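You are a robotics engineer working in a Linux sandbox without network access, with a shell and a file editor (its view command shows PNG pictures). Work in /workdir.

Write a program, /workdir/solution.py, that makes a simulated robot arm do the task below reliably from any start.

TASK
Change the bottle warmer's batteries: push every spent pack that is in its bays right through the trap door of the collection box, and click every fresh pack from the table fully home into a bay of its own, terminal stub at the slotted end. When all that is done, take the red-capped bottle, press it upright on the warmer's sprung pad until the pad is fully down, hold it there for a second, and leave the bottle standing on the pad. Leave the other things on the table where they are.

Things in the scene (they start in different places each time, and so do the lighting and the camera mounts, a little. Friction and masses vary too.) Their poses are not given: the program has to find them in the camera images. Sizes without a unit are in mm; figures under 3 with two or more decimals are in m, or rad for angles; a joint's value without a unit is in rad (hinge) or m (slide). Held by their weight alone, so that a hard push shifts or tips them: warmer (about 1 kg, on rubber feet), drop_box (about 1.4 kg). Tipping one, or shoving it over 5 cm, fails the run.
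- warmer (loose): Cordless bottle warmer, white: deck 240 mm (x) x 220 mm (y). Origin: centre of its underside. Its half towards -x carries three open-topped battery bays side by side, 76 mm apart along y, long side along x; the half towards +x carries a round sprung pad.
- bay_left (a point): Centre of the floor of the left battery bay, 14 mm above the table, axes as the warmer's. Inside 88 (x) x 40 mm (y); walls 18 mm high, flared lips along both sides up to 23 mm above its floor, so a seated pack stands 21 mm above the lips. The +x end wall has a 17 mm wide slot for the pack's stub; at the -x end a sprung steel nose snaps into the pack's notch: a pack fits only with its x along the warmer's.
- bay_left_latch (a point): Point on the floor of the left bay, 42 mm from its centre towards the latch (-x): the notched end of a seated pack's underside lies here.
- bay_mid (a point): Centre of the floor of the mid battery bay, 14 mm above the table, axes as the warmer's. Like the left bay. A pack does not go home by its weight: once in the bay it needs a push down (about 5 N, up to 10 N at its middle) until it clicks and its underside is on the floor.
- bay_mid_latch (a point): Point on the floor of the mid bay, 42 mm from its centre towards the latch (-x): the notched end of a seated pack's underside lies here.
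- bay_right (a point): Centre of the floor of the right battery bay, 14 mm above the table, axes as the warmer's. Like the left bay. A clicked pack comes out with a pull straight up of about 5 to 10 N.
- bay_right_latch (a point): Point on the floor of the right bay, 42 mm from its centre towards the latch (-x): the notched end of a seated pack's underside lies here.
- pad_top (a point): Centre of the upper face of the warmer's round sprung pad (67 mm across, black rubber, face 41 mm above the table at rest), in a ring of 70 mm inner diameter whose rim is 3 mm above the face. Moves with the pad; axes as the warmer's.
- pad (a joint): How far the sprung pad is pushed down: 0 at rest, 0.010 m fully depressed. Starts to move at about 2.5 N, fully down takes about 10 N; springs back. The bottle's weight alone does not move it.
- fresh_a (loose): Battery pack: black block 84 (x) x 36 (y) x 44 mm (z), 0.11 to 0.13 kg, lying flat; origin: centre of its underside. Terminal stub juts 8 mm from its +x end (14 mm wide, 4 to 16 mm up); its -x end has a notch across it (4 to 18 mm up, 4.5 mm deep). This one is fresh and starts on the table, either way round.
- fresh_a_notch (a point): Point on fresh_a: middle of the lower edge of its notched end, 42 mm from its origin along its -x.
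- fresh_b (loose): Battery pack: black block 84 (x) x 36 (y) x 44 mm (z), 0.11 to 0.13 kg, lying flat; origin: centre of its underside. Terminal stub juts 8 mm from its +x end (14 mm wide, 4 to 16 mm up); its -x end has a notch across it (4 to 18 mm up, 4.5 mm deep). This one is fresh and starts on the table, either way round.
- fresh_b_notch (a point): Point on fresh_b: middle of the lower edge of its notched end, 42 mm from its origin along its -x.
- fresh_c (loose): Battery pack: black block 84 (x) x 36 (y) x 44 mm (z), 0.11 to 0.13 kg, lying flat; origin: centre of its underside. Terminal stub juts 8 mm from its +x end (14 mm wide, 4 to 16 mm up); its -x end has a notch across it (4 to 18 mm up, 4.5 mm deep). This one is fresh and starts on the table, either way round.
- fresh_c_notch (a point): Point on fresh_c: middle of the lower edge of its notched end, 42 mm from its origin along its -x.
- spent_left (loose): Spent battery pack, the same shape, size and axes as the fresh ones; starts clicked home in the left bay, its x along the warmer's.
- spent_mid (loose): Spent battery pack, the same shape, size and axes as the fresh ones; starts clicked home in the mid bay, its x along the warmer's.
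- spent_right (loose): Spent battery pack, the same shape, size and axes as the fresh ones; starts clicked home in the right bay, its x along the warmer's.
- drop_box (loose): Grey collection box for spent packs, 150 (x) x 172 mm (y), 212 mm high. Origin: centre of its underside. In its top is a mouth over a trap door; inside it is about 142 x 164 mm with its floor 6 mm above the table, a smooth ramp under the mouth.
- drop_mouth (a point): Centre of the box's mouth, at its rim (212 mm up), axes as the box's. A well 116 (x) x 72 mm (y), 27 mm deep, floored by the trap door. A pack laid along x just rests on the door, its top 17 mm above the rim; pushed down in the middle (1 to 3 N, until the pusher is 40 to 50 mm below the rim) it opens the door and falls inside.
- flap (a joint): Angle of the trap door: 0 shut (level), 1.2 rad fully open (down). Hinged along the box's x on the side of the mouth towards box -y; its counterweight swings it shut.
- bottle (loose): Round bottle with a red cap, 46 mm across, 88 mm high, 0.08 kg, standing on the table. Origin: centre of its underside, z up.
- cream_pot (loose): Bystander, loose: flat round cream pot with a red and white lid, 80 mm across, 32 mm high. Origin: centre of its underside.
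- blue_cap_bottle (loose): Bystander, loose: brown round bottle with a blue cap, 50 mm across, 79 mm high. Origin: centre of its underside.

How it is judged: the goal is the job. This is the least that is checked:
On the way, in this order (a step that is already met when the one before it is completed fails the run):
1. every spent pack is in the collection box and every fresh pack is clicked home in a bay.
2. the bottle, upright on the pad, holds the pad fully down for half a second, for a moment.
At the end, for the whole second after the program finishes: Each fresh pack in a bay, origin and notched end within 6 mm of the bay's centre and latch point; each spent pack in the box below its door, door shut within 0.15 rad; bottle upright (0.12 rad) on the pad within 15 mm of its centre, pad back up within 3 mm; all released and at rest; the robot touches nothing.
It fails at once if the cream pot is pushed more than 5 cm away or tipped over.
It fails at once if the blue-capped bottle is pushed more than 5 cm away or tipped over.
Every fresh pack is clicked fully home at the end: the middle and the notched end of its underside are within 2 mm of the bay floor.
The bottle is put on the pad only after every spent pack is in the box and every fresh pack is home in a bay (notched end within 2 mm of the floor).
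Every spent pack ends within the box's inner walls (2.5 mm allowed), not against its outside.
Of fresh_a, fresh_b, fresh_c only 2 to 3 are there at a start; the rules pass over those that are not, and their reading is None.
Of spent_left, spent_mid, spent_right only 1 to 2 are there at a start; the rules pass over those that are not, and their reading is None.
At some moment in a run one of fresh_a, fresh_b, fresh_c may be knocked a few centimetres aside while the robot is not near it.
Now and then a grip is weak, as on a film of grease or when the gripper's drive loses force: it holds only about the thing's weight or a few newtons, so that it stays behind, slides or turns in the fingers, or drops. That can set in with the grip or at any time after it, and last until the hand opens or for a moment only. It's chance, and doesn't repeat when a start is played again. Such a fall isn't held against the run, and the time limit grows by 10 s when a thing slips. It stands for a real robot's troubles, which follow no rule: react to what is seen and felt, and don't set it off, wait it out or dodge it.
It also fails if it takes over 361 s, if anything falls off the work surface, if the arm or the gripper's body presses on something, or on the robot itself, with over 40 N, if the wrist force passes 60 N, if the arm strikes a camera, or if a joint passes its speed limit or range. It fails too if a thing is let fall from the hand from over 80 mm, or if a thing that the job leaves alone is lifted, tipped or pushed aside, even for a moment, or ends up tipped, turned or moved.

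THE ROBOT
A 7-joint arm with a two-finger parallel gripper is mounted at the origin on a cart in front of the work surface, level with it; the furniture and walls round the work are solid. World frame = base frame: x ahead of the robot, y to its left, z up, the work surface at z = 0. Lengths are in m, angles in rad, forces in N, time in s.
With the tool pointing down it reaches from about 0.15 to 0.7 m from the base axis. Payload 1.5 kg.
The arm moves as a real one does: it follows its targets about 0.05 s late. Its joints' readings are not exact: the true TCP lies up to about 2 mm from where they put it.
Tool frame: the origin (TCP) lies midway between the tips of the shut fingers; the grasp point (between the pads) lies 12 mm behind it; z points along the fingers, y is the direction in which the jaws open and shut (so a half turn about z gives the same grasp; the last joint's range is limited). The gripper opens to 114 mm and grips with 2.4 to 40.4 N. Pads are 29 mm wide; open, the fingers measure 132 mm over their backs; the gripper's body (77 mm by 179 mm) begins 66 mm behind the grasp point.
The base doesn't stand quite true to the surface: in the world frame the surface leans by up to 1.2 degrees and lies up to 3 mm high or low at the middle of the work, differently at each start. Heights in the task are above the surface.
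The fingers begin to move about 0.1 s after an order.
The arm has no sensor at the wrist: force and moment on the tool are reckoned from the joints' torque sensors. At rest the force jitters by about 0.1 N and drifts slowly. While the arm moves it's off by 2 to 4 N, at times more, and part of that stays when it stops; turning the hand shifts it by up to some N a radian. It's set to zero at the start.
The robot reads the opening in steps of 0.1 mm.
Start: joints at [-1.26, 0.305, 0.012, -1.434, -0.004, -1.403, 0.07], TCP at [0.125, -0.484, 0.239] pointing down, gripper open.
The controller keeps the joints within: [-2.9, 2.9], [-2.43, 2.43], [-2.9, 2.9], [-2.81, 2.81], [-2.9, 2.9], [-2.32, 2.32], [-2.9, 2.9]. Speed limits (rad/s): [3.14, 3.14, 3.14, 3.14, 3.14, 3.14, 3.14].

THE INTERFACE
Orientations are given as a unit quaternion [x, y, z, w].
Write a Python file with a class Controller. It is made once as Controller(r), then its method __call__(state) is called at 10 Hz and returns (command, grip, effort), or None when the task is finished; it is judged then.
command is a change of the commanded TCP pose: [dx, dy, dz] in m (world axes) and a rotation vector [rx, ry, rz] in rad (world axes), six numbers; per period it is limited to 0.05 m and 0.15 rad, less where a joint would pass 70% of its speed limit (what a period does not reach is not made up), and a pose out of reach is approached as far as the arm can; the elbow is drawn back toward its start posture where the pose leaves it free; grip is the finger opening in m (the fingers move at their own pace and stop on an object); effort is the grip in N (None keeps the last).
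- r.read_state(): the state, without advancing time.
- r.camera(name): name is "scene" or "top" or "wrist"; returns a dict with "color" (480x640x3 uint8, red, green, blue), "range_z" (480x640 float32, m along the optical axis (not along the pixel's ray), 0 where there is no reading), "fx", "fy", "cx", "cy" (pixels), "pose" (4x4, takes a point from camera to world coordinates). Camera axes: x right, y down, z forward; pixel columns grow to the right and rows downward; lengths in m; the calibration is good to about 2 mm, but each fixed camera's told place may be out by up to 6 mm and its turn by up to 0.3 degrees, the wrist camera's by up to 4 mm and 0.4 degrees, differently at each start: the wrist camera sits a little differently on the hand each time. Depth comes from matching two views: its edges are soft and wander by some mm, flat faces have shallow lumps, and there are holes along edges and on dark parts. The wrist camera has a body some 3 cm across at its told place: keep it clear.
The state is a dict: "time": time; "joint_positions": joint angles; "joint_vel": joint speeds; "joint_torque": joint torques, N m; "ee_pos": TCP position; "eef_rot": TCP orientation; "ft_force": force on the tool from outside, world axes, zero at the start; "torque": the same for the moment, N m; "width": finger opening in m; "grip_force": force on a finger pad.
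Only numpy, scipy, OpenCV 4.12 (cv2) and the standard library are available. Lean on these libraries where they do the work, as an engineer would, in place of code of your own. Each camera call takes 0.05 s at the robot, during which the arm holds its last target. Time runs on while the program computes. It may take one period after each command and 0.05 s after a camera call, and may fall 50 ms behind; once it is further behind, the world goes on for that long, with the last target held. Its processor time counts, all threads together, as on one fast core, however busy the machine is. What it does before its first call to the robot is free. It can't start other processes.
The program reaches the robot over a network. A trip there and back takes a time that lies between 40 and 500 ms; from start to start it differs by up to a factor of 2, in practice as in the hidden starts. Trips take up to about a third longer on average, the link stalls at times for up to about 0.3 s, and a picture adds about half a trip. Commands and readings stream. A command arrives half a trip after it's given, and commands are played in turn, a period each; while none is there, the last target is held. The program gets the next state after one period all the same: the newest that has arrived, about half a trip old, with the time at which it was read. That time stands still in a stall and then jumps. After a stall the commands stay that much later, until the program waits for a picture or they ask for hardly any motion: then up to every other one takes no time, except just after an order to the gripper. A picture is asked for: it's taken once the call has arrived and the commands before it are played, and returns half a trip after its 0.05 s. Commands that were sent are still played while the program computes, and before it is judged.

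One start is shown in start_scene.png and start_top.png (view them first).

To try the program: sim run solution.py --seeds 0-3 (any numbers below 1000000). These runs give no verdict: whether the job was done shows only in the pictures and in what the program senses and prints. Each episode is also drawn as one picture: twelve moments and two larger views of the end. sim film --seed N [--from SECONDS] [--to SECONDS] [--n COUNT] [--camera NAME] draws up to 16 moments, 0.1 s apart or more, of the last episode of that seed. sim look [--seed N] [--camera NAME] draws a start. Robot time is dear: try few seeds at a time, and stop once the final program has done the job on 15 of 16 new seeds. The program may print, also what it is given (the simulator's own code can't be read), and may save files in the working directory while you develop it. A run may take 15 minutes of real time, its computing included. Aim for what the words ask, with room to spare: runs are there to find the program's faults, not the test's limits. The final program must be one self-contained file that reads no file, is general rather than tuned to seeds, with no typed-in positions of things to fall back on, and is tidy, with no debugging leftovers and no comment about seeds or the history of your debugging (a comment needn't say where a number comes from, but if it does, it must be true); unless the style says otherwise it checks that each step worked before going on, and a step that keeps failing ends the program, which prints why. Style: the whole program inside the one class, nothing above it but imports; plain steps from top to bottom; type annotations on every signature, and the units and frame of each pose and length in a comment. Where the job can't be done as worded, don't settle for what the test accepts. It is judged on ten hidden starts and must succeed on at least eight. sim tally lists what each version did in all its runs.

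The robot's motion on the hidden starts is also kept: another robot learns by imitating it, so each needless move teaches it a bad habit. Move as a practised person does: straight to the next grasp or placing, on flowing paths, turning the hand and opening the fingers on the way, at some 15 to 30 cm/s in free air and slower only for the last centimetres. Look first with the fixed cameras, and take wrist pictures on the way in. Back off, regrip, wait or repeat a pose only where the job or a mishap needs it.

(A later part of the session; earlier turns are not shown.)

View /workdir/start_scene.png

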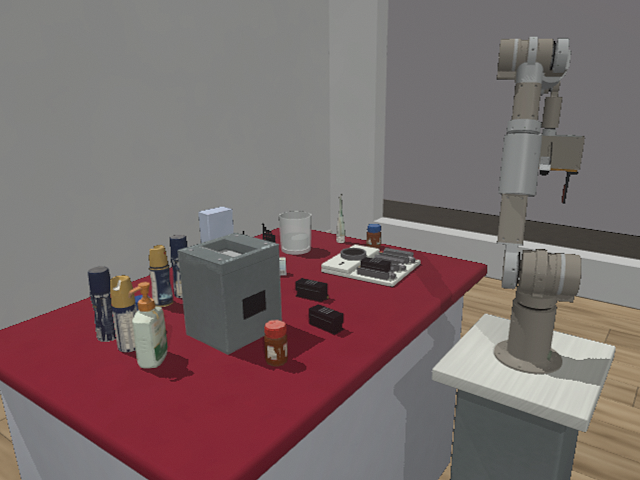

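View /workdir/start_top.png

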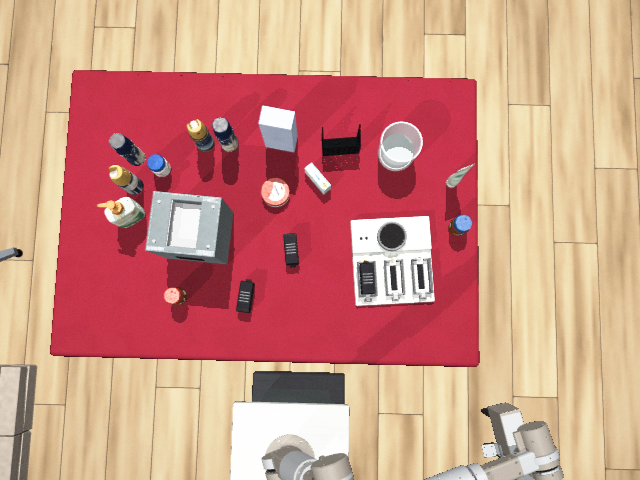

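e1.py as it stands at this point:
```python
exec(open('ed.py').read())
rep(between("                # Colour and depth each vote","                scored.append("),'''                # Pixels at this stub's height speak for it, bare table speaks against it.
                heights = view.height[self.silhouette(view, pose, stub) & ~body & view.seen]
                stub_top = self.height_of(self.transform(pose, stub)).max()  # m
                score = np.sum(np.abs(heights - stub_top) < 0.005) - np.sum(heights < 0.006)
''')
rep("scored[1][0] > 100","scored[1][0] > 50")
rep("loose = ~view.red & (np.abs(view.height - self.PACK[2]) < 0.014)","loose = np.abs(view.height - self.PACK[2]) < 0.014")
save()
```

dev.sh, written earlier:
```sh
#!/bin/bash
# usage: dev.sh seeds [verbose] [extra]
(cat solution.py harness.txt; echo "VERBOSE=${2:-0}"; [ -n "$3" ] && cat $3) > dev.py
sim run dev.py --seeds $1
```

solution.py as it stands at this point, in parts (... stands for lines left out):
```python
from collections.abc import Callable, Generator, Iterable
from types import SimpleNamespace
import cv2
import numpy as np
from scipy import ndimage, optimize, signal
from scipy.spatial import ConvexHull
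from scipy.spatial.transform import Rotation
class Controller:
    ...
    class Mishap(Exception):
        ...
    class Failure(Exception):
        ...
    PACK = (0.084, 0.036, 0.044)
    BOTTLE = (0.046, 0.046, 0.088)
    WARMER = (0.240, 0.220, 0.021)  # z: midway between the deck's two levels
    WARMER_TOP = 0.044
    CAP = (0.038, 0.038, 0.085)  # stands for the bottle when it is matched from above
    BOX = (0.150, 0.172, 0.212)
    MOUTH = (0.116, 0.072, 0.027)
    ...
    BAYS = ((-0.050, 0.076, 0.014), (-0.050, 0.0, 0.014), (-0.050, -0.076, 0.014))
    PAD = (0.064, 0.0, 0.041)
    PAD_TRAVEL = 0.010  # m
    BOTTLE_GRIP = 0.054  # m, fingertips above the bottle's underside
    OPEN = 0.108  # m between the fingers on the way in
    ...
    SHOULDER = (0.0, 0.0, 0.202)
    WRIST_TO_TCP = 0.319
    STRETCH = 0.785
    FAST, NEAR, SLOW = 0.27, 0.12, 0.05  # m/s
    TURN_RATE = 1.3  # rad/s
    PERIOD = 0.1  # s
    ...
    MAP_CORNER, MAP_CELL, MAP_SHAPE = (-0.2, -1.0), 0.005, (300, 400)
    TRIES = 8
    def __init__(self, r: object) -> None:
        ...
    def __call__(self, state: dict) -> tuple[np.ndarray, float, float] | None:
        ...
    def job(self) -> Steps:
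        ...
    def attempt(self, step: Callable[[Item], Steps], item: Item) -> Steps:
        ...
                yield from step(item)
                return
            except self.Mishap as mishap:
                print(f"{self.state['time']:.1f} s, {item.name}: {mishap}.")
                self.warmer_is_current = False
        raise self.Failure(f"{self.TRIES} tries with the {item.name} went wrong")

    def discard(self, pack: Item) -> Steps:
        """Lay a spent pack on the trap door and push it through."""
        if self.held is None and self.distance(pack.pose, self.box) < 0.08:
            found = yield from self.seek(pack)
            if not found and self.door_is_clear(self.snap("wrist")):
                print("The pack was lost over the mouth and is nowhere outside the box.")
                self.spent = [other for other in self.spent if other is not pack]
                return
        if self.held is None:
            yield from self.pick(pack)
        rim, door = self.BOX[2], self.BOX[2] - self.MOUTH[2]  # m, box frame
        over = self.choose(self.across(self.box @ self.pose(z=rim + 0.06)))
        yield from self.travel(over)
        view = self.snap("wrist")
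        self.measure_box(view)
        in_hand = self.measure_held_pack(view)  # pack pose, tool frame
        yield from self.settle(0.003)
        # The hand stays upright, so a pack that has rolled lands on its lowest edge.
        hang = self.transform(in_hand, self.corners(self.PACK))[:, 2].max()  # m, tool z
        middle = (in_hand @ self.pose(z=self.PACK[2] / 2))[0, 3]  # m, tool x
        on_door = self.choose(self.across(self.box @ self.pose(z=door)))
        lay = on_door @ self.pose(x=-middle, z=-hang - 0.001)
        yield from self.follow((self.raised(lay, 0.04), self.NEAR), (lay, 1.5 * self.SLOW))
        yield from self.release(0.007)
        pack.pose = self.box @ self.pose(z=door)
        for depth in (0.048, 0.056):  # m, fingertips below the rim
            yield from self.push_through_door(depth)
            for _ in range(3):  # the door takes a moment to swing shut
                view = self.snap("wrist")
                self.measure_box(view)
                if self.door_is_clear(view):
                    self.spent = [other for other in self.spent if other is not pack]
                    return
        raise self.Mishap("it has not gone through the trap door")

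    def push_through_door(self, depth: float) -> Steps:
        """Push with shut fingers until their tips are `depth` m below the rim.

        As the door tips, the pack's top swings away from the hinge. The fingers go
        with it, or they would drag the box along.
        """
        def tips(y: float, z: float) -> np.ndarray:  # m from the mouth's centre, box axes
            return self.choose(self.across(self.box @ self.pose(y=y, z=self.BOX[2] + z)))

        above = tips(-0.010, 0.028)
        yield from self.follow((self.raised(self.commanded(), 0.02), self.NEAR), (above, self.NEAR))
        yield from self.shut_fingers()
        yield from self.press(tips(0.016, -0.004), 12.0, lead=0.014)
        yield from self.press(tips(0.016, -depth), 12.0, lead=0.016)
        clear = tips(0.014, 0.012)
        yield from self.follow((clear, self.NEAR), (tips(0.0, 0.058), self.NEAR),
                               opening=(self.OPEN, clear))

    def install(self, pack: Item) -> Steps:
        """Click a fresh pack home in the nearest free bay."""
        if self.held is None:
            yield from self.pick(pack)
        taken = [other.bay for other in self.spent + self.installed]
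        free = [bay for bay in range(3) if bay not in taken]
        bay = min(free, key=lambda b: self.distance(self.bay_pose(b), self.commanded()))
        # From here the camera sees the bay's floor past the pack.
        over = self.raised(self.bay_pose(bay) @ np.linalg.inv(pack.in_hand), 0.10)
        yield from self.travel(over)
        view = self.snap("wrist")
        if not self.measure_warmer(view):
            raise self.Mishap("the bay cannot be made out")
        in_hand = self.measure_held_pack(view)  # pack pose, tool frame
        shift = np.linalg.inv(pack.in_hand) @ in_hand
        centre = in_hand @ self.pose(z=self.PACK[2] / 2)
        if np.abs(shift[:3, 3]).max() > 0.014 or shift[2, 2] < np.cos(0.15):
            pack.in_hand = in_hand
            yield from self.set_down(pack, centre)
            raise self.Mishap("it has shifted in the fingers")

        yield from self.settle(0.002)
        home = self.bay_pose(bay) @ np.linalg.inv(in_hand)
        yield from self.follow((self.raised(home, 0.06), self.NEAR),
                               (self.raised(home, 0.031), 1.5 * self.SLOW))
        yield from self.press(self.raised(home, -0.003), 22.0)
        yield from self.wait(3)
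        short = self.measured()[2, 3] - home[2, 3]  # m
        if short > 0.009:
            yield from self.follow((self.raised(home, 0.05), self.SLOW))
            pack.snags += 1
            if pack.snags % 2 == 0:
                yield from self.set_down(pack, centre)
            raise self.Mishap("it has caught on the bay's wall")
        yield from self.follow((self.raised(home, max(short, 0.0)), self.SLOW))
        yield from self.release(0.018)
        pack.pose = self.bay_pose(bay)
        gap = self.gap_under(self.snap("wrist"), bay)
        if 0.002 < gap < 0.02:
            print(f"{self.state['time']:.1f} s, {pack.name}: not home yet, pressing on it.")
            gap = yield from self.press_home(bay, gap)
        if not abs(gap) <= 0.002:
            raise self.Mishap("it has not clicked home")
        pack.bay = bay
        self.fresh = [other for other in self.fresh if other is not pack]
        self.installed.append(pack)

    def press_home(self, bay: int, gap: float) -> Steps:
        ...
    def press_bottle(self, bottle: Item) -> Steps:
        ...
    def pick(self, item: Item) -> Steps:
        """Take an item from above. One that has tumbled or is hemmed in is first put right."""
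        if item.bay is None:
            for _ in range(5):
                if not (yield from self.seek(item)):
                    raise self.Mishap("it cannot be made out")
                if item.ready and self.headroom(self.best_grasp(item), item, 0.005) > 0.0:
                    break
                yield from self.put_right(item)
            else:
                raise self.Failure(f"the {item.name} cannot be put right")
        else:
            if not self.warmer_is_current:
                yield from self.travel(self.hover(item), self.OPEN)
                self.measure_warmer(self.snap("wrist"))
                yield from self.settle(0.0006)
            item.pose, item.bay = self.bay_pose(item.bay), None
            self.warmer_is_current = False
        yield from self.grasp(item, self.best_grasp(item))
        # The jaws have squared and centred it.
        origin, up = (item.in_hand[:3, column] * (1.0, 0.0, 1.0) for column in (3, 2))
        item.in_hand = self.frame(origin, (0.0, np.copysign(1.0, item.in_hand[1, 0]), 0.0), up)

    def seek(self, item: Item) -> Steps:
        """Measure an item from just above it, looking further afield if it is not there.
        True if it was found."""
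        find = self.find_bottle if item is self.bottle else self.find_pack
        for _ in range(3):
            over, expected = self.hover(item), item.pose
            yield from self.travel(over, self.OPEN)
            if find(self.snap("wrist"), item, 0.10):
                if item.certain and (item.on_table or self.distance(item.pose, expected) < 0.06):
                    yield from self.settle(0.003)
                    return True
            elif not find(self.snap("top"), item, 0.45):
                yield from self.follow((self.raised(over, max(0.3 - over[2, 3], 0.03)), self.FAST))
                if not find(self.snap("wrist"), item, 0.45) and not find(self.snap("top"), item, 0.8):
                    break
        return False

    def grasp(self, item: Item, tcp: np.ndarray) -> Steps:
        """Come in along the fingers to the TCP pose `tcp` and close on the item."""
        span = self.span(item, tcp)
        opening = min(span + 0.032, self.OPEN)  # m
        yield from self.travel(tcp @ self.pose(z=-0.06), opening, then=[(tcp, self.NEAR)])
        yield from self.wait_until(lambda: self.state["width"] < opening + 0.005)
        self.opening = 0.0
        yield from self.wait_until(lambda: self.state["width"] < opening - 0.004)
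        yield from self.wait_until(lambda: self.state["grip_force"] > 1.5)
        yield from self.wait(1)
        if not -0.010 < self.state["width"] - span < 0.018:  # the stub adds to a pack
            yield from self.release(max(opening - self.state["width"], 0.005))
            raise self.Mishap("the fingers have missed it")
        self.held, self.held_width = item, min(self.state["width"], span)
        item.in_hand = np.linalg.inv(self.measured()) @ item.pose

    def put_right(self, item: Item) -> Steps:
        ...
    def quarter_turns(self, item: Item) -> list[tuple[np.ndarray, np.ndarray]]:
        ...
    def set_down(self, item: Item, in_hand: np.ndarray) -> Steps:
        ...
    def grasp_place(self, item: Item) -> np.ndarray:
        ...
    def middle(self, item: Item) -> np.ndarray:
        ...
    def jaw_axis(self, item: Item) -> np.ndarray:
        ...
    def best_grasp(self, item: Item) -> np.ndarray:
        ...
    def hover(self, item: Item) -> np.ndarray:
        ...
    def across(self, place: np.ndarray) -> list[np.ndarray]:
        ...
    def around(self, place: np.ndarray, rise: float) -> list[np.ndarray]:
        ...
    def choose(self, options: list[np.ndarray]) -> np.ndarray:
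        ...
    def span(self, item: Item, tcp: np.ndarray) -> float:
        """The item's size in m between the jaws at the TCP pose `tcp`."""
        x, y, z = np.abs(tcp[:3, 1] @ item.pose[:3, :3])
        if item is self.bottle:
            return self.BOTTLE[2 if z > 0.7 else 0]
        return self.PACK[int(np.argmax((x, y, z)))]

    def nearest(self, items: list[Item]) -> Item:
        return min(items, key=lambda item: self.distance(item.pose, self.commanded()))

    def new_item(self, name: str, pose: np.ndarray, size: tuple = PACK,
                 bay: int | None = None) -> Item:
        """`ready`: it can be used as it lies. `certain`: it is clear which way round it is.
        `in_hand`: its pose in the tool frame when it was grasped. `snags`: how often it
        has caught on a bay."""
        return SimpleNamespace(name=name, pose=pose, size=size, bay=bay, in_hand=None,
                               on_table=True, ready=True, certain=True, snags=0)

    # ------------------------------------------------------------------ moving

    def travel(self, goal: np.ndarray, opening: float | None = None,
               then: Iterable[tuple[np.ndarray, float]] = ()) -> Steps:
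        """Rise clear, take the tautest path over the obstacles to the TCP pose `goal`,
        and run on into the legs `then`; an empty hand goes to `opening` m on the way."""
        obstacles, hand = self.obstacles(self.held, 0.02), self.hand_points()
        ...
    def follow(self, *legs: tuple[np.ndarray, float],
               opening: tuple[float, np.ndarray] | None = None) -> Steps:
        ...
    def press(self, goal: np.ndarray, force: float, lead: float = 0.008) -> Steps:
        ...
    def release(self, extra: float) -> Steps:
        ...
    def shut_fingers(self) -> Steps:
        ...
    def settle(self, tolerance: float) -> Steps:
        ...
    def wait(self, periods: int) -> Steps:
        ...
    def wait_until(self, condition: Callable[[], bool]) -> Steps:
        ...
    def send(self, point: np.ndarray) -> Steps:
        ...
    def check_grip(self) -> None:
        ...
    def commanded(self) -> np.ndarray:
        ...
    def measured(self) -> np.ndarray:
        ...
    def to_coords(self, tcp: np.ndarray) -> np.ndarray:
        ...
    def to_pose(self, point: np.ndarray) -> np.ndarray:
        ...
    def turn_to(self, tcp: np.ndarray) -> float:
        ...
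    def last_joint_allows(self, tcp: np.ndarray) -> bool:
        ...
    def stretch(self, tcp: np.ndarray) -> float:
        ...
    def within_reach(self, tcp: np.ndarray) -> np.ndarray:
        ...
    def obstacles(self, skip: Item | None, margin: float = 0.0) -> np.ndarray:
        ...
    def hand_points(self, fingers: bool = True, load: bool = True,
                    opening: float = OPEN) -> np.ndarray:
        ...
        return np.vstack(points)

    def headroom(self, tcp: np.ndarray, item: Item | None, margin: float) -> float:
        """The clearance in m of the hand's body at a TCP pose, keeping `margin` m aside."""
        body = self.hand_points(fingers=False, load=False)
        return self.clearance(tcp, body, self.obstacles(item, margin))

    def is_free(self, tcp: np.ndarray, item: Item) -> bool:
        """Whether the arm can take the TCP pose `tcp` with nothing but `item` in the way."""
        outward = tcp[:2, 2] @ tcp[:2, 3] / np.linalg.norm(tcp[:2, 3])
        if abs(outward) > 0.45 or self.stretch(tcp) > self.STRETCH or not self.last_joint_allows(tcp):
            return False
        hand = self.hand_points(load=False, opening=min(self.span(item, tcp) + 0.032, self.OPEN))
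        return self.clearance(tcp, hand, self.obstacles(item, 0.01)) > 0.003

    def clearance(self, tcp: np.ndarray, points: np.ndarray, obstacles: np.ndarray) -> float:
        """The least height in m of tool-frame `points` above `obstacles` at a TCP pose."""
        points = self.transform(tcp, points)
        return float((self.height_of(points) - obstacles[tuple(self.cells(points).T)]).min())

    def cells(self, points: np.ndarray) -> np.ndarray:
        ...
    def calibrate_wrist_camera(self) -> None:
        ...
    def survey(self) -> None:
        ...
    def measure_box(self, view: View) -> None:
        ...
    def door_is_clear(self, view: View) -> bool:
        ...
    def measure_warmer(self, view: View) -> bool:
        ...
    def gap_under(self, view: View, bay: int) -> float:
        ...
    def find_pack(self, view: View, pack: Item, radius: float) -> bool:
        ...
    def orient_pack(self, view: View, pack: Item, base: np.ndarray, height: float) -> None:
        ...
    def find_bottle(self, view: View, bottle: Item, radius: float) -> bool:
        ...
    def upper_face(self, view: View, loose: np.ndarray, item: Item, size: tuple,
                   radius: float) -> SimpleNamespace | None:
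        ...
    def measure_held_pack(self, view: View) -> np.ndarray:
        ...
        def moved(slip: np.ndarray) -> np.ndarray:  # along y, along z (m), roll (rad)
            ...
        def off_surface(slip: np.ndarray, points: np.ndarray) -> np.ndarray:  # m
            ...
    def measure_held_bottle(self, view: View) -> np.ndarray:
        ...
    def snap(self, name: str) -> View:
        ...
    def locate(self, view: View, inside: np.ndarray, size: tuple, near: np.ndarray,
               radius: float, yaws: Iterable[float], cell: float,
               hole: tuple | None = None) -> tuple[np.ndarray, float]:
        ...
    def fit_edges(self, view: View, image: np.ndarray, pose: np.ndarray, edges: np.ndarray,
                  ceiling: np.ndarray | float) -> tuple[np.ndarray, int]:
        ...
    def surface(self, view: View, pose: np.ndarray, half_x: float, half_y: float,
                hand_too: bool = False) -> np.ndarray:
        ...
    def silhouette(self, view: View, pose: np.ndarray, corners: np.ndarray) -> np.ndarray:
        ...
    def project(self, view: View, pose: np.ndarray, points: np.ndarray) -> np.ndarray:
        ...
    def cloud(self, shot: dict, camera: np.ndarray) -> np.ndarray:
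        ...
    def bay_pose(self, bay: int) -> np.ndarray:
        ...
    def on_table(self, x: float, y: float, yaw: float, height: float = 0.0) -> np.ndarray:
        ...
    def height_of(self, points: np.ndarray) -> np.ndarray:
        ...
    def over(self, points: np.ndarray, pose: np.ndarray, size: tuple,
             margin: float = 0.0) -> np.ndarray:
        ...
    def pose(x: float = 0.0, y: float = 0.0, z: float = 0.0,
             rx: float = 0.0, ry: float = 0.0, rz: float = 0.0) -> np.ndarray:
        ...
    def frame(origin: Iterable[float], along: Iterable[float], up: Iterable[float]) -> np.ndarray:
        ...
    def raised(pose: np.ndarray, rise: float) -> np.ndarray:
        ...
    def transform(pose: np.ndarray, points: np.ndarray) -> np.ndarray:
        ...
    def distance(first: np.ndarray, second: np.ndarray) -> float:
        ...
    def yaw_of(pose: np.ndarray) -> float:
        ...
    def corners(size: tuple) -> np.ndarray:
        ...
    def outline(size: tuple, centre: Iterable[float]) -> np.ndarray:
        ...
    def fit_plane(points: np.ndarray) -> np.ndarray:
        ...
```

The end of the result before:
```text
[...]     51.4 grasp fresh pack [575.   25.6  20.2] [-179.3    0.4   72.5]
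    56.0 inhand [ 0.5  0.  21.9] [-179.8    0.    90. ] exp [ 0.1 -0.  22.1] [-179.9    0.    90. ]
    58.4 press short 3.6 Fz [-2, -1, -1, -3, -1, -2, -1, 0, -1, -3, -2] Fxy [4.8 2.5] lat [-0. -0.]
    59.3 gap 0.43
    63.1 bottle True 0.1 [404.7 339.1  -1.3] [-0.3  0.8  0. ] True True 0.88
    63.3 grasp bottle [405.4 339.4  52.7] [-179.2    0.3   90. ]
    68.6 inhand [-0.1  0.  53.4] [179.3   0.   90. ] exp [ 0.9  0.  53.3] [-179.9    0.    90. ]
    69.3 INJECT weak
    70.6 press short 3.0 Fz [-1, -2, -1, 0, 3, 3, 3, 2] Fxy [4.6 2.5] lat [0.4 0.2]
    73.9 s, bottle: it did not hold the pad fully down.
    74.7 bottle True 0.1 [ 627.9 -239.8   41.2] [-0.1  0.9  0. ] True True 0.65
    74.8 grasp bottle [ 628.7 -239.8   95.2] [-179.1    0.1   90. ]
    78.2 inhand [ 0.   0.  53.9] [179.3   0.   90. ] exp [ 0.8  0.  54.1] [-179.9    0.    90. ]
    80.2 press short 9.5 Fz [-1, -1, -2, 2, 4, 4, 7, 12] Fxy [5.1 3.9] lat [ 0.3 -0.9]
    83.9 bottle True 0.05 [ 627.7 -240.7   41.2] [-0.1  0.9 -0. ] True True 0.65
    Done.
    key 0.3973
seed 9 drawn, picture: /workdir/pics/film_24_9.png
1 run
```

```bash
cd /workdir; cat > e1.py <<'E'
exec(open('ed.py').read())
old=between("    def discard(","    def push_through_door(")
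lay=old[old.index("        if self.held is None:\n            yield from self.pick"):old.index("        for depth in")]
rep(old,'''    def discard(self, pack: Item) -> Steps:
        """Lay a spent pack on the trap door and push it through."""
        in_mouth = False
        if self.held is None and self.distance(pack.pose, self.box) < 0.08:  # lost over the box
            found = yield from self.seek(pack)
            in_mouth = not found or self.distance(pack.pose, self.box) < 0.025
        if not in_mouth:
            yield from self.lay_on_door(pack)
'''+old[old.index("        for depth in"):]+'''    def lay_on_door(self, pack: Item) -> Steps:
        """Fetch a spent pack and let go of it on the trap door."""
'''+lay+"\n")
rep('''            if find(self.snap("wrist"), item, 0.10):
''','''            view = self.snap("wrist")
            item.surroundings = view.points[view.seen & (view.height > 0.012)][::4]
            if find(view, item, 0.10):
''')
rep('''                if item.ready and self.headroom(self.best_grasp(item), item, 0.005) > 0.0:
''','''                if item.ready and self.has_room(self.best_grasp(item), item):
''')
rep(between("    def is_free(","    def clearance("),'''    def has_room(self, tcp: np.ndarray, item: Item) -> bool:
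        """Whether the hand fits round `item` at the TCP pose `tcp`: its body by the map, and
        its fingers by the last close look at the item, or by the map if the item is in hand."""
        opening = self.opening_for(item, tcp)
        if self.held is not None:
            hand = self.hand_points(load=False, opening=opening)
            return self.clearance(tcp, hand, self.obstacles(item, 0.01)) > 0.003
        x, y, z = self.transform(np.linalg.inv(tcp), item.surroundings).T  # m, tool frame
        in_the_way = (np.abs(x) < 0.016) & (np.abs(np.abs(y) - opening / 2 - 0.006) < 0.006) & (z < -0.001)
        return in_the_way.sum() < 15 and self.headroom(tcp, item, 0.005) > 0.0

    def is_free(self, tcp: np.ndarray, item: Item) -> bool:
        """Whether the arm can take a slanted TCP pose at `item`, and the hand has room."""
        outward = tcp[:2, 2] @ tcp[:2, 3] / np.linalg.norm(tcp[:2, 3])
        return (abs(outward) < 0.45 and self.stretch(tcp) < self.STRETCH
                and self.last_joint_allows(tcp) and self.has_room(tcp, item))

''')
rep('''        span = self.span(item, tcp)
        opening = min(span + 0.032, self.OPEN)  # m
''','''        span, opening = self.span(item, tcp), self.opening_for(item, tcp)  # m
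''')
rep('''    def nearest(''','''    def opening_for(self, item: Item, tcp: np.ndarray) -> float:
        """The finger opening in m with which to come in to an item at the TCP pose `tcp`."""
        return min(self.span(item, tcp) + 0.032, self.OPEN)

    def nearest(''')
rep(between('''        """`ready`: it can''',"    # ------------------------------------------------------------------ moving"),'''        """The record kept of a pack or the bottle."""
        return SimpleNamespace(
            name=name, pose=pose, size=size,
            bay=bay,  # the bay that it is clicked into
            in_hand=None,  # its pose in the tool frame while it is held
            surroundings=np.zeros((0, 3)),  # points seen round it: m, world frame
            on_table=True,  # it rests flat on the table, any way up
            ready=True,  # it can be used as it lies
            certain=True,  # it is clear which way round it is
            snags=0)  # how often it has caught on a bay

''')
save()
E
python3 e1.py; cat > inj3.txt <<'E'
Logged=Controller
class Controller(Logged):
    def pick(s,item):
        if item.name=='fresh pack' and not hasattr(s,'stood'):
            s.stood=1; yield from s.seek(item)
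            m=s.middle(item); x,y=item.pose[:3,0],item.pose[:3,1]
            tcp=s.choose(s.across(s.frame(m,y,x+(0,0,1))))
            if not s.is_free(tcp,item):
                yield from s.grasp(item,s.best_grasp(item)); yield from s.set_down(item,item.in_hand@s.pose(z=.022)@s.pose(rz=np.pi/2)); yield from s.seek(item)
                m=s.middle(item); x,y=item.pose[:3,0],item.pose[:3,1]; tcp=s.choose(s.across(s.frame(m,y,x+(0,0,1))))
            s.note('INJECT stand on end',s.is_free(tcp,item))
            yield from s.grasp(item,tcp); yield from s.set_down(item,np.linalg.inv(tcp)@s.frame(m,y,x)); item.pose=s.on_table(*item.pose[:2,3],0)
        yield from super().pick(item)
    def press(s,goal,force,**k):
        if force==22 and not hasattr(s,'short'): s.short=1; goal=s.raised(goal,.0112); s.note('INJECT short'); s.weak=True
        yield from super().press(goal,force,**k)
    def inject(s,out):
        if s.held is None: s.weak=False
        return out
E
./dev.sh 10 1 inj3.txt | grep -v -e settle -e edges | cut -c1-150 | head -70
```

```text
seed 10: ran (93.39 s, 1.52 s of it while the program computed)
  peaks (forces smoothed over 0.04 s; joint_speed as a share of its limit): {'wrist_N': 33.3, 'joint_speed': 0.63}
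  printed:
    0.0 mount [-3.  -2.2  2.4] spent [1] fresh 3 W [ 576.3 -259.3   -1.8] [  0.5   1.  -10. ] B [632.9 258.7   3.6] [0.8 0.8 6. ]
    3.5 grasp spent pack [ 530.3 -255.5   36.4] [179.2   0.3 -98. ]
    8.8 box [632.9 255.7   2.8] [0.4 0.7 6. ] 0.57
    8.8 inhand [ 0.6  0.  21.5] [179.9   0.  -90. ] exp [ 0.6 -0.  21.7] [180.   0. -90.]
    12.3 press short 6.4 Fz [1, 0, 1, 0, 2, 2] Fxy [1.6 0.8] lat [  4.2 -11.7]
    13.0 press short 5.8 Fz [0, 4, 1, 1, 0, 2, 2] Fxy [2.3 3. ] lat [-0.6 -1.6]
    14.3 box [632.9 255.7   2.8] [0.4 0.7 6. ] 0.76
    14.3 door True 10152 [-1.  -0.6  0.1  0.8  1.2]
    16.3 pack True 0.1 [440.3 149.5   4.6] [ 0.6  0.6 16.7] True True True [0.94, 0.0]
    16.6 grasp fresh pack [440.6 149.4  26.6] [179.4   0.6 -73.3]
    22.1 press short 10.0 Fz [-2, -2, -1, 0, -1, -2, -1, -1] Fxy [1.  2.5] lat [0.6 0.6]
    24.9 pack True 0.1 [439.9 151.4   4.7] [  0.8  -0.9 108.5] True True True [0.95, 0.0]
    25.1 INJECT stand on end False
    25.1 grasp fresh pack [440.3 151.2  26.7] [179.5 -44.6 -70.8]
    27.6 s, fresh pack: the hand has run into something.
    30.1 pack True 0.1 [439.3 151.2   4.7] [  0.8  -0.9 108.9] True True True [0.95, 0.0]
    30.5 grasp fresh pack [439.7 151.   26.7] [-179.1    0.8   18.9]
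    35.4 inhand [ 4.   0.  19.8] [-179.8    0.   -90. ] exp [ 3.  -0.  19.6] [-179.7    0.   -90. ]
    36.9 INJECT short
    37.7 press short 0.9 Fz [0, 0, 0, 0, -1, 4, 15, 0] Fxy [2.4 2.7] lat [-1.6 -2.5]
    38.6 gap 0.34
    40.8 pack True 0.1 [615.8  15.4   1.2] [  -0.7   -0.6 -162.8] True True True [0.95, 0.0]
    41.6 grasp fresh pack [616.1  15.2  23.2] [179.4   0.7 -72.8]
    46.5 inhand [ 0.  0. 21.] [-179.9    0.    90. ] exp [ 0.1 -0.  21.1] [-180.    0.   90.]
    49.1 press short 1.7 Fz [-2, -2, 0, 0, -1, 0, 1, 2, -1, -1, -2] Fxy [5.1 2.8] lat [-0.   0.2]
    50.0 gap 0.33
    52.4 pack True 0.1 [445.6   9.9   3.6] [ 0.4  1.2 -6.1] True True True [0.95, 0.0]
    52.7 grasp fresh pack [446.1   9.7  25.6] [-178.8   -0.4   83.9]
    56.8 inhand [-0.5  0.  20.8] [-180.    0.   90.] exp [ 0.   0.  20.6] [-180.    0.   90.]
    59.2 press short 3.4 Fz [0, 0, 0, -1, -1, -1, 1, 0, 0, -1, -4] Fxy [4.6 2.8] lat [-0.  0.]
    60.1 gap 0.29
    63.9 bottle True 0.1 [416.2 312.2  29.4] [  89.5   -1.1 -176. ] True False 0.93
    64.2 grasp bottle [413.  358.2  31.8] [-179.2   44.8   95.1]
    76.3 press short 10.0 Fz [1, 0, -1, -1, 0, 0, 0, 2, 4, 9, 9, 8, 8, 8, 8, 8, 8, 8, 8, 8, 8, 8, 8, 8, 8, 8, 8, 9, 9, 9, 9, 8, 8, 9, 9, 8, 9, 9, 9, 9
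    79.6 bottle True 0.1 [397.3 459.8   5.6] [0.4 0.8 0. ] True True 0.84
    79.8 grasp bottle [398.1 459.4  59.6] [179.8   0.9 -40. ]
    86.0 inhand [ 7.1  0.  52.2] [-177.    0.   90.] exp [ 0.2 -0.  52.8] [180.   0. -90.]
    88.0 press short 7.9 Fz [0, 1, 0, 4, 4, 5, 7, 12] Fxy [1.5 2.3] lat [0.8 2.2]
    91.8 bottle True 0.05 [ 635.3 -264.8   38.6] [ 0.6  0.8 -0. ] True True 0.63
    Done.
    key 0.4127
seed 10 drawn, picture: /workdir/pics/film_25_10.png
1 run
```

```bash
cd /workdir && wc -l solution.py && sed -n 1,420p solution.py
```

```bash
cd /workdir && sed -n 420,800p solution.py
```

```bash
cd /workdir && sed -n 800,1250p solution.py; cat ed.py dev.sh; cat harness.txt
```

```text
1157 solution.py
from collections.abc import Callable, Generator, Iterable
from types import SimpleNamespace

import cv2
import numpy as np
from scipy import ndimage, optimize, signal
from scipy.spatial import ConvexHull
from scipy.spatial.transform import Rotation


class Controller:
    """Changes the bottle warmer's batteries, then presses the bottle on its pad.

    Units are m, rad, N and s. A pose is a 4x4 matrix from a thing's own frame to the
    world frame unless a comment names another frame. A height is above the table.
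    Packs are held by their two ends. Each step is a generator of one command a period.
    """

    class Mishap(Exception):
        """A step went wrong and may be tried again."""

    class Failure(Exception):
        """The job cannot go on."""

    Steps = Generator[np.ndarray, None, object]
    Item = SimpleNamespace  # a pack or the bottle, see new_item
    View = SimpleNamespace  # a picture with its point cloud, see snap

    # Sizes (x, y, z) in m, in each thing's own frame.
    PACK = (0.084, 0.036, 0.044)
    BOTTLE = (0.046, 0.046, 0.088)
    WARMER = (0.240, 0.220, 0.021)  # z: midway between the deck's two levels
    WARMER_TOP = 0.044
    CAP = (0.038, 0.038, 0.085)  # stands for the bottle when it is matched from above
    BOX = (0.150, 0.172, 0.212)
    MOUTH = (0.116, 0.072, 0.027)
    # Places in m, warmer frame: the bays' floors (left, mid, right) and the pad's face.
    BAYS = ((-0.050, 0.076, 0.014), (-0.050, 0.0, 0.014), (-0.050, -0.076, 0.014))
    PAD = (0.064, 0.0, 0.041)
    PAD_TRAVEL = 0.010  # m
    BOTTLE_GRIP = 0.054  # m, fingertips above the bottle's underside
    OPEN = 0.108  # m between the fingers on the way in
    # The arm, in m: the shoulder's place (world frame), the distance from the wrist to
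    # the TCP, and the longest distance from shoulder to wrist that keeps the elbow bent.
    SHOULDER = (0.0, 0.0, 0.202)
    WRIST_TO_TCP = 0.319
    STRETCH = 0.785
    FAST, NEAR, SLOW = 0.27, 0.12, 0.05  # m/s
    TURN_RATE = 1.3  # rad/s
    PERIOD = 0.1  # s
    # The height map: the world x, y of its corner and its cell, in m, and its shape.
    MAP_CORNER, MAP_CELL, MAP_SHAPE = (-0.2, -1.0), 0.005, (300, 400)
    TRIES = 8

    def __init__(self, r: object) -> None:
        self.r = r
        self.state: dict = {}
        self.target = np.zeros(6)  # commanded TCP pose, in the form of to_coords
        self.opening = 0.114  # m
        self.effort = 30.0  # N
        self.held: Controller.Item | None = None
        self.held_width = 0.0  # m
        self.table = np.zeros(3)  # the table is z = table @ (x, y, 1), world frame
        self.steps = self.job()

    def __call__(self, state: dict) -> tuple[np.ndarray, float, float] | None:
        self.state = state
        try:
            return next(self.steps), self.opening, self.effort
        except StopIteration:
            print("Done.")
        except self.Failure as why:
            print(f"Giving up: {why}.")
        return None

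    # ------------------------------------------------------------------ the job

    def job(self) -> Steps:
        """Take a spent pack out to the box and bring a fresh one back, then the bottle."""
        self.target = self.to_coords(self.measured())
        self.calibrate_wrist_camera()
        self.survey()
        while self.spent or self.fresh:
            if self.spent:
                yield from self.attempt(self.discard, self.nearest(self.spent))
            if self.fresh:
                yield from self.attempt(self.install, self.nearest(self.fresh))
        yield from self.attempt(self.press_bottle, self.bottle)

    def attempt(self, step: Callable[[Item], Steps], item: Item) -> Steps:
        """Do a step, and after a mishap do it again from what is then seen."""
        for _ in range(self.TRIES):
            try:
                yield from step(item)
                return
            except self.Mishap as mishap:
                print(f"{self.state['time']:.1f} s, {item.name}: {mishap}.")
                self.warmer_is_current = False
        raise self.Failure(f"{self.TRIES} tries with the {item.name} went wrong")

    def discard(self, pack: Item) -> Steps:
        """Lay a spent pack on the trap door and push it through."""
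        in_mouth = False
        if self.held is None and self.distance(pack.pose, self.box) < 0.08:  # lost over the box
            found = yield from self.seek(pack)
            in_mouth = not found or self.distance(pack.pose, self.box) < 0.025
        if not in_mouth:
            yield from self.lay_on_door(pack)
        for depth in (0.048, 0.056):  # m, fingertips below the rim
            yield from self.push_through_door(depth)
            for _ in range(3):  # the door takes a moment to swing shut
                view = self.snap("wrist")
                self.measure_box(view)
                if self.door_is_clear(view):
                    self.spent = [other for other in self.spent if other is not pack]
                    return
        raise self.Mishap("it has not gone through the trap door")

    def lay_on_door(self, pack: Item) -> Steps:
        """Fetch a spent pack and let go of it on the trap door."""
        if self.held is None:
            yield from self.pick(pack)
        rim, door = self.BOX[2], self.BOX[2] - self.MOUTH[2]  # m, box frame
        over = self.choose(self.across(self.box @ self.pose(z=rim + 0.06)))
        yield from self.travel(over)
        view = self.snap("wrist")
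        self.measure_box(view)
        in_hand = self.measure_held_pack(view)  # pack pose, tool frame
        yield from self.settle(0.003)
        # The hand stays upright, so a pack that has rolled lands on its lowest edge.
        hang = self.transform(in_hand, self.corners(self.PACK))[:, 2].max()  # m, tool z
        middle = (in_hand @ self.pose(z=self.PACK[2] / 2))[0, 3]  # m, tool x
        on_door = self.choose(self.across(self.box @ self.pose(z=door)))
        lay = on_door @ self.pose(x=-middle, z=-hang - 0.001)
        yield from self.follow((self.raised(lay, 0.04), self.NEAR), (lay, 1.5 * self.SLOW))
        yield from self.release(0.007)
        pack.pose = self.box @ self.pose(z=door)

    def push_through_door(self, depth: float) -> Steps:
        """Push with shut fingers until their tips are `depth` m below the rim.

        As the door tips, the pack's top swings away from the hinge. The fingers go
        with it, or they would drag the box along.
        """
        def tips(y: float, z: float) -> np.ndarray:  # m from the mouth's centre, box axes
            return self.choose(self.across(self.box @ self.pose(y=y, z=self.BOX[2] + z)))

        above = tips(-0.010, 0.028)
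        yield from self.follow((self.raised(self.commanded(), 0.02), self.NEAR), (above, self.NEAR))
        yield from self.shut_fingers()
        yield from self.press(tips(0.016, -0.004), 12.0, lead=0.014)
        yield from self.press(tips(0.016, -depth), 12.0, lead=0.016)
        clear = tips(0.014, 0.012)
        yield from self.follow((clear, self.NEAR), (tips(0.0, 0.058), self.NEAR),
                               opening=(self.OPEN, clear))

    def install(self, pack: Item) -> Steps:
        """Click a fresh pack home in the nearest free bay."""
        if self.held is None:
            yield from self.pick(pack)
        taken = [other.bay for other in self.spent + self.installed]
        free = [bay for bay in range(3) if bay not in taken]
        bay = min(free, key=lambda b: self.distance(self.bay_pose(b), self.commanded()))
        # From here the camera sees the bay's floor past the pack.
        over = self.raised(self.bay_pose(bay) @ np.linalg.inv(pack.in_hand), 0.10)
        yield from self.travel(over)
        view = self.snap("wrist")
        if not self.measure_warmer(view):
            raise self.Mishap("the bay cannot be made out")
        in_hand = self.measure_held_pack(view)  # pack pose, tool frame
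        shift = np.linalg.inv(pack.in_hand) @ in_hand
        centre = in_hand @ self.pose(z=self.PACK[2] / 2)
        if np.abs(shift[:3, 3]).max() > 0.014 or shift[2, 2] < np.cos(0.15):
            pack.in_hand = in_hand
            yield from self.set_down(pack, centre)
            raise self.Mishap("it has shifted in the fingers")

        yield from self.settle(0.002)
        home = self.bay_pose(bay) @ np.linalg.inv(in_hand)
        yield from self.follow((self.raised(home, 0.06), self.NEAR),
                               (self.raised(home, 0.031), 1.5 * self.SLOW))
        yield from self.press(self.raised(home, -0.003), 22.0)
        yield from self.wait(3)
        short = self.measured()[2, 3] - home[2, 3]  # m
        if short > 0.009:
            yield from self.follow((self.raised(home, 0.05), self.SLOW))
            pack.snags += 1
            if pack.snags % 2 == 0:
                yield from self.set_down(pack, centre)
            raise self.Mishap("it has caught on the bay's wall")
        yield from self.follow((self.raised(home, max(short, 0.0)), self.SLOW))
        yield from self.release(0.018)
        pack.pose = self.bay_pose(bay)
        gap = self.gap_under(self.snap("wrist"), bay)
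        if 0.002 < gap < 0.02:
            print(f"{self.state['time']:.1f} s, {pack.name}: not home yet, pressing on it.")
            gap = yield from self.press_home(bay, gap)
        if not abs(gap) <= 0.002:
            raise self.Mishap("it has not clicked home")
        pack.bay = bay
        self.fresh = [other for other in self.fresh if other is not pack]
        self.installed.append(pack)

    def press_home(self, bay: int, gap: float) -> Steps:
        """Press with shut fingers on a pack that stands `gap` m proud; gives the new gap."""
        top = self.choose(self.across(self.bay_pose(bay) @ self.pose(x=-0.015, z=self.PACK[2])))
        above = self.raised(top, gap + 0.012)
        yield from self.follow((self.raised(self.commanded(), gap + 0.032), self.NEAR),
                               (above, self.NEAR))
        yield from self.shut_fingers()
        yield from self.press(self.raised(top, -0.005), 18.0)
        yield from self.wait(2)
        yield from self.follow((self.raised(top, 0.05), self.NEAR), opening=(self.OPEN, above))
        return self.gap_under(self.snap("wrist"), bay)

    def press_bottle(self, bottle: Item) -> Steps:
        """Hold the pad down with the bottle for a second and leave the bottle on it."""
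        if self.held is None:
            yield from self.pick(bottle)
        pad = self.warmer @ self.pose(*self.PAD)
        yield from self.travel(self.choose(self.around(pad, self.BOTTLE_GRIP + 0.05)))
        view = self.snap("wrist")
        self.measure_warmer(view)
        in_hand = self.measure_held_bottle(view)  # bottle pose, tool frame
        yield from self.settle(0.002)
        pad = self.warmer @ self.pose(*self.PAD)
        rest = self.choose([pad @ self.pose(rz=yaw) @ np.linalg.inv(in_hand)
                            for yaw in np.radians(np.arange(0, 360, 5))])
        yield from self.follow((self.raised(rest, 0.025), self.NEAR),
                               (self.raised(rest, 0.004), 1.5 * self.SLOW))

        unloaded = self.state["ft_force"][2]  # N
        yield from self.press(self.raised(rest, -self.PAD_TRAVEL - 0.009), 15.0)
        yield from self.wait(2)
        pushes, depths = [], []  # N and m
        for _ in range(12):
            yield from self.wait(1)
            pushes.append(self.state["ft_force"][2] - unloaded)
            depths.append(rest[2, 3] - self.measured()[2, 3])
        # Fingers that slid down the bottle must not lift it off the pad.
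        slid = max(depths[-1] - self.PAD_TRAVEL, 0.0)  # m
        yield from self.follow((self.raised(rest, 0.002 - slid), self.SLOW))
        # The pad must come back up first, or it would toss the bottle.
        yield from self.wait_until(lambda: self.measured()[2, 3] > rest[2, 3] - slid - 0.002)
        yield from self.release(0.03)
        bottle.pose = pad
        yield from self.follow((self.raised(self.commanded(), 0.085), self.NEAR))
        if min(pushes) < 13.5 or min(depths) < self.PAD_TRAVEL - 0.002:
            raise self.Mishap("it did not hold the pad fully down")
        view = self.snap("wrist")
        if not self.find_bottle(view, bottle, 0.05) or self.distance(bottle.pose, pad) > 0.013:
            raise self.Mishap("it is not standing on the pad")

    # ------------------------------------------------------------------ picking up

    def pick(self, item: Item) -> Steps:
        """Take an item from above. One that has tumbled or is hemmed in is first put right."""
        if item.bay is None:
            for _ in range(5):
                if not (yield from self.seek(item)):
                    raise self.Mishap("it cannot be made out")
                if item.ready and self.has_room(self.best_grasp(item), item):
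                    break
                yield from self.put_right(item)
            else:
                raise self.Failure(f"the {item.name} cannot be put right")
        else:
            if not self.warmer_is_current:
                yield from self.travel(self.hover(item), self.OPEN)
                self.measure_warmer(self.snap("wrist"))
                yield from self.settle(0.0006)
            item.pose, item.bay = self.bay_pose(item.bay), None
            self.warmer_is_current = False
        yield from self.grasp(item, self.best_grasp(item))
        # The jaws have squared and centred it.
        origin, up = (item.in_hand[:3, column] * (1.0, 0.0, 1.0) for column in (3, 2))
        item.in_hand = self.frame(origin, (0.0, np.copysign(1.0, item.in_hand[1, 0]), 0.0), up)

    def seek(self, item: Item) -> Steps:
        """Measure an item from just above it, looking further afield if it is not there.
        True if it was found."""
        find = self.find_bottle if item is self.bottle else self.find_pack
        for _ in range(3):
            over, expected = self.hover(item), item.pose
            yield from self.travel(over, self.OPEN)
            view = self.snap("wrist")
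            item.surroundings = view.points[view.seen & (view.height > 0.012)][::4]
            if find(view, item, 0.10):
                if item.certain and (item.on_table or self.distance(item.pose, expected) < 0.06):
                    yield from self.settle(0.003)
                    return True
            elif not find(self.snap("top"), item, 0.45):
                yield from self.follow((self.raised(over, max(0.3 - over[2, 3], 0.03)), self.FAST))
                if not find(self.snap("wrist"), item, 0.45) and not find(self.snap("top"), item, 0.8):
                    break
        return False

    def grasp(self, item: Item, tcp: np.ndarray) -> Steps:
        """Come in along the fingers to the TCP pose `tcp` and close on the item."""
        span, opening = self.span(item, tcp), self.opening_for(item, tcp)  # m
        yield from self.travel(tcp @ self.pose(z=-0.06), opening, then=[(tcp, self.NEAR)])
        yield from self.wait_until(lambda: self.state["width"] < opening + 0.005)
        self.opening = 0.0
        yield from self.wait_until(lambda: self.state["width"] < opening - 0.004)
        yield from self.wait_until(lambda: self.state["grip_force"] > 1.5)
        yield from self.wait(1)
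        if not -0.010 < self.state["width"] - span < 0.018:  # the stub adds to a pack
            yield from self.release(max(opening - self.state["width"], 0.005))
            raise self.Mishap("the fingers have missed it")
        self.held, self.held_width = item, min(self.state["width"], span)
        item.in_hand = np.linalg.inv(self.measured()) @ item.pose

    def put_right(self, item: Item) -> Steps:
        """Give a tumbled item a quarter turn toward upright, by taking it aslant from one
        side and setting it down aslant from the other; or else move it to clear table."""
        middle, along = self.middle(item), self.jaw_axis(item)
        turns = self.quarter_turns(item) if item.on_table else []
        if turns:
            tcp, face = min(turns, key=lambda turn: self.turn_to(turn[0]))
        else:
            holds = [(0, 0), (np.pi / 2, 0), (np.pi / 2, 0.4), (np.pi / 2, -0.4),
                     (0, 0.4), (0, -0.4), (0, 0.75), (0, -0.75)]  # rad: yaw, slant
            place = self.grasp_place(item)
            options = [tcp for yaw, slant in holds
                       for tcp in sorted(self.across(place @ self.pose(rz=yaw) @ self.pose(rx=slant)),
                                         key=self.turn_to)]
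            tcp = next((tcp for tcp in options if self.is_free(tcp, item)), self.best_grasp(item))
            face = (0.0, 0.0, 1.0)
        yield from self.grasp(item, tcp)
        yield from self.set_down(item, np.linalg.inv(tcp) @ self.frame(middle, along, face))

    def quarter_turns(self, item: Item) -> list[tuple[np.ndarray, np.ndarray]]:
        """The free slanted TCP poses on a tumbled item, each with the level direction
        (world frame) that it lets the hand turn upward."""
        middle, along = self.middle(item), self.jaw_axis(item)
        side, up = item.pose[:3, 1], item.pose[:3, 2]
        faces = [] if up[2] > 0.5 else [side, -side] if up[2] < -0.5 else [up]
        slants = [self.frame(middle, along, face + (0.0, 0.0, 1.0)) for face in faces]
        return [(tcp, face) for face, slant in zip(faces, slants)
                for tcp in self.across(slant @ self.pose(z=0.003)) if self.is_free(tcp, item)]

    def set_down(self, item: Item, in_hand: np.ndarray) -> Steps:
        """Put the held item on clear table.

        `in_hand` (tool frame) is at the item's centre; its z is to end upward and its x
        in line with the arm.
        """
        corners = self.transform(np.linalg.inv(in_hand) @ item.in_hand, self.corners(item.size))
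        drop = -corners[:, 2].min()  # m, from its centre down to its lowest corner
        room = ndimage.distance_transform_edt(self.obstacles(item) == 0) * self.MAP_CELL  # m
        cells = np.argwhere((room > 0.06) & (self.from_edge > 0.10))[::13]
        spots = cells * self.MAP_CELL + self.MAP_CORNER  # m, world x and y
        appeal = np.minimum(room[tuple(cells.T)], 0.12)
        appeal -= 0.1 * np.linalg.norm(spots - self.target[:2], axis=1)
        spots = [spot for spot in spots[np.argsort(-appeal)] if 0.38 < np.linalg.norm(spot) < 0.62]
        options = (place for x, y in spots for place in sorted(
            (self.on_table(x, y, np.arctan2(y, x) + turn, drop) @ np.linalg.inv(in_hand)
             for turn in (0.0, np.pi)), key=self.turn_to))
        for place in options:
            item.pose = place @ item.in_hand
            # An item that is not yet upright needs room for its next quarter turn.
            if self.is_free(place, item) and (item.pose[2, 2] > 0.5 or self.quarter_turns(item)):
                break
        else:
            raise self.Failure(f"there is no room to put the {item.name} down")
        yield from self.travel(self.raised(place, 0.07),
                               then=[(self.raised(place, 0.015), self.NEAR)])
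        yield from self.press(self.raised(place, -0.010), 8.0, lead=0.006)
        yield from self.wait(3)
        yield from self.follow((self.measured(), self.SLOW))
        yield from self.wait(2)
        yield from self.release(0.02)
        yield from self.follow((self.commanded() @ self.pose(z=-0.07), self.NEAR))

    def grasp_place(self, item: Item) -> np.ndarray:
        """Where the fingertips go on an item that lies flat: a pose square to the table."""
        middle, along = self.middle(item), self.jaw_axis(item)
        height = self.height_of(middle) - (0.008 if item is self.bottle else 0.0)  # m
        return self.on_table(*middle[:2], np.arctan2(along[1], along[0]), height)

    def middle(self, item: Item) -> np.ndarray:
        """The item's centre in m, world frame."""
        return (item.pose @ self.pose(z=item.size[2] / 2))[:3, 3]

    def jaw_axis(self, item: Item) -> np.ndarray:
        """The world direction along which an item is gripped: its x, unless that is upright."""
        return item.pose[:3, 1 if abs(item.pose[2, 0]) > 0.7 else 0]

    def best_grasp(self, item: Item) -> np.ndarray:
        """The TCP pose that takes an item from above with room to spare and least turning."""
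        if item is self.bottle and item.pose[2, 2] > 0.7:
            options = self.around(item.pose, self.BOTTLE_GRIP)
        else:
            options = self.across(self.grasp_place(item))
        body = self.hand_points(fingers=False, load=False)
        for margin in (0.02, 0.005) if item is self.bottle else (0.005,):  # m
            obstacles = self.obstacles(item, margin)
            roomy = [tcp for tcp in options if self.clearance(tcp, body, obstacles) > 0.0]
            if roomy:
                return self.choose(roomy)
        return self.choose(options)

    def hover(self, item: Item) -> np.ndarray:
        """A TCP pose on the way in to an item, with the camera above one end of it."""
        over = self.raised(self.best_grasp(item) @ self.pose(y=0.02), 0.10)
        room = self.clearance(over, self.hand_points(), self.obstacles(item, 0.02))  # m
        return self.raised(over, max(0.015 - room, 0.0))

    def across(self, place: np.ndarray) -> list[np.ndarray]:
        """The two TCP poses at `place` that point down its z with the jaws along its x."""
        return [place @ self.pose(rz=turn) @ self.pose(rx=np.pi)
                for turn in (-np.pi / 2, np.pi / 2)]

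    def around(self, place: np.ndarray, rise: float) -> list[np.ndarray]:
        """TCP poses `rise` m up the z of `place`, pointing down it, turned every way."""
        return [place @ self.pose(z=rise, rz=turn) @ self.pose(rx=np.pi)
                for turn in np.radians(np.arange(0, 360, 10))]

    def choose(self, options: list[np.ndarray]) -> np.ndarray:
        """The TCP pose that the last joint allows and that needs least turning."""
```

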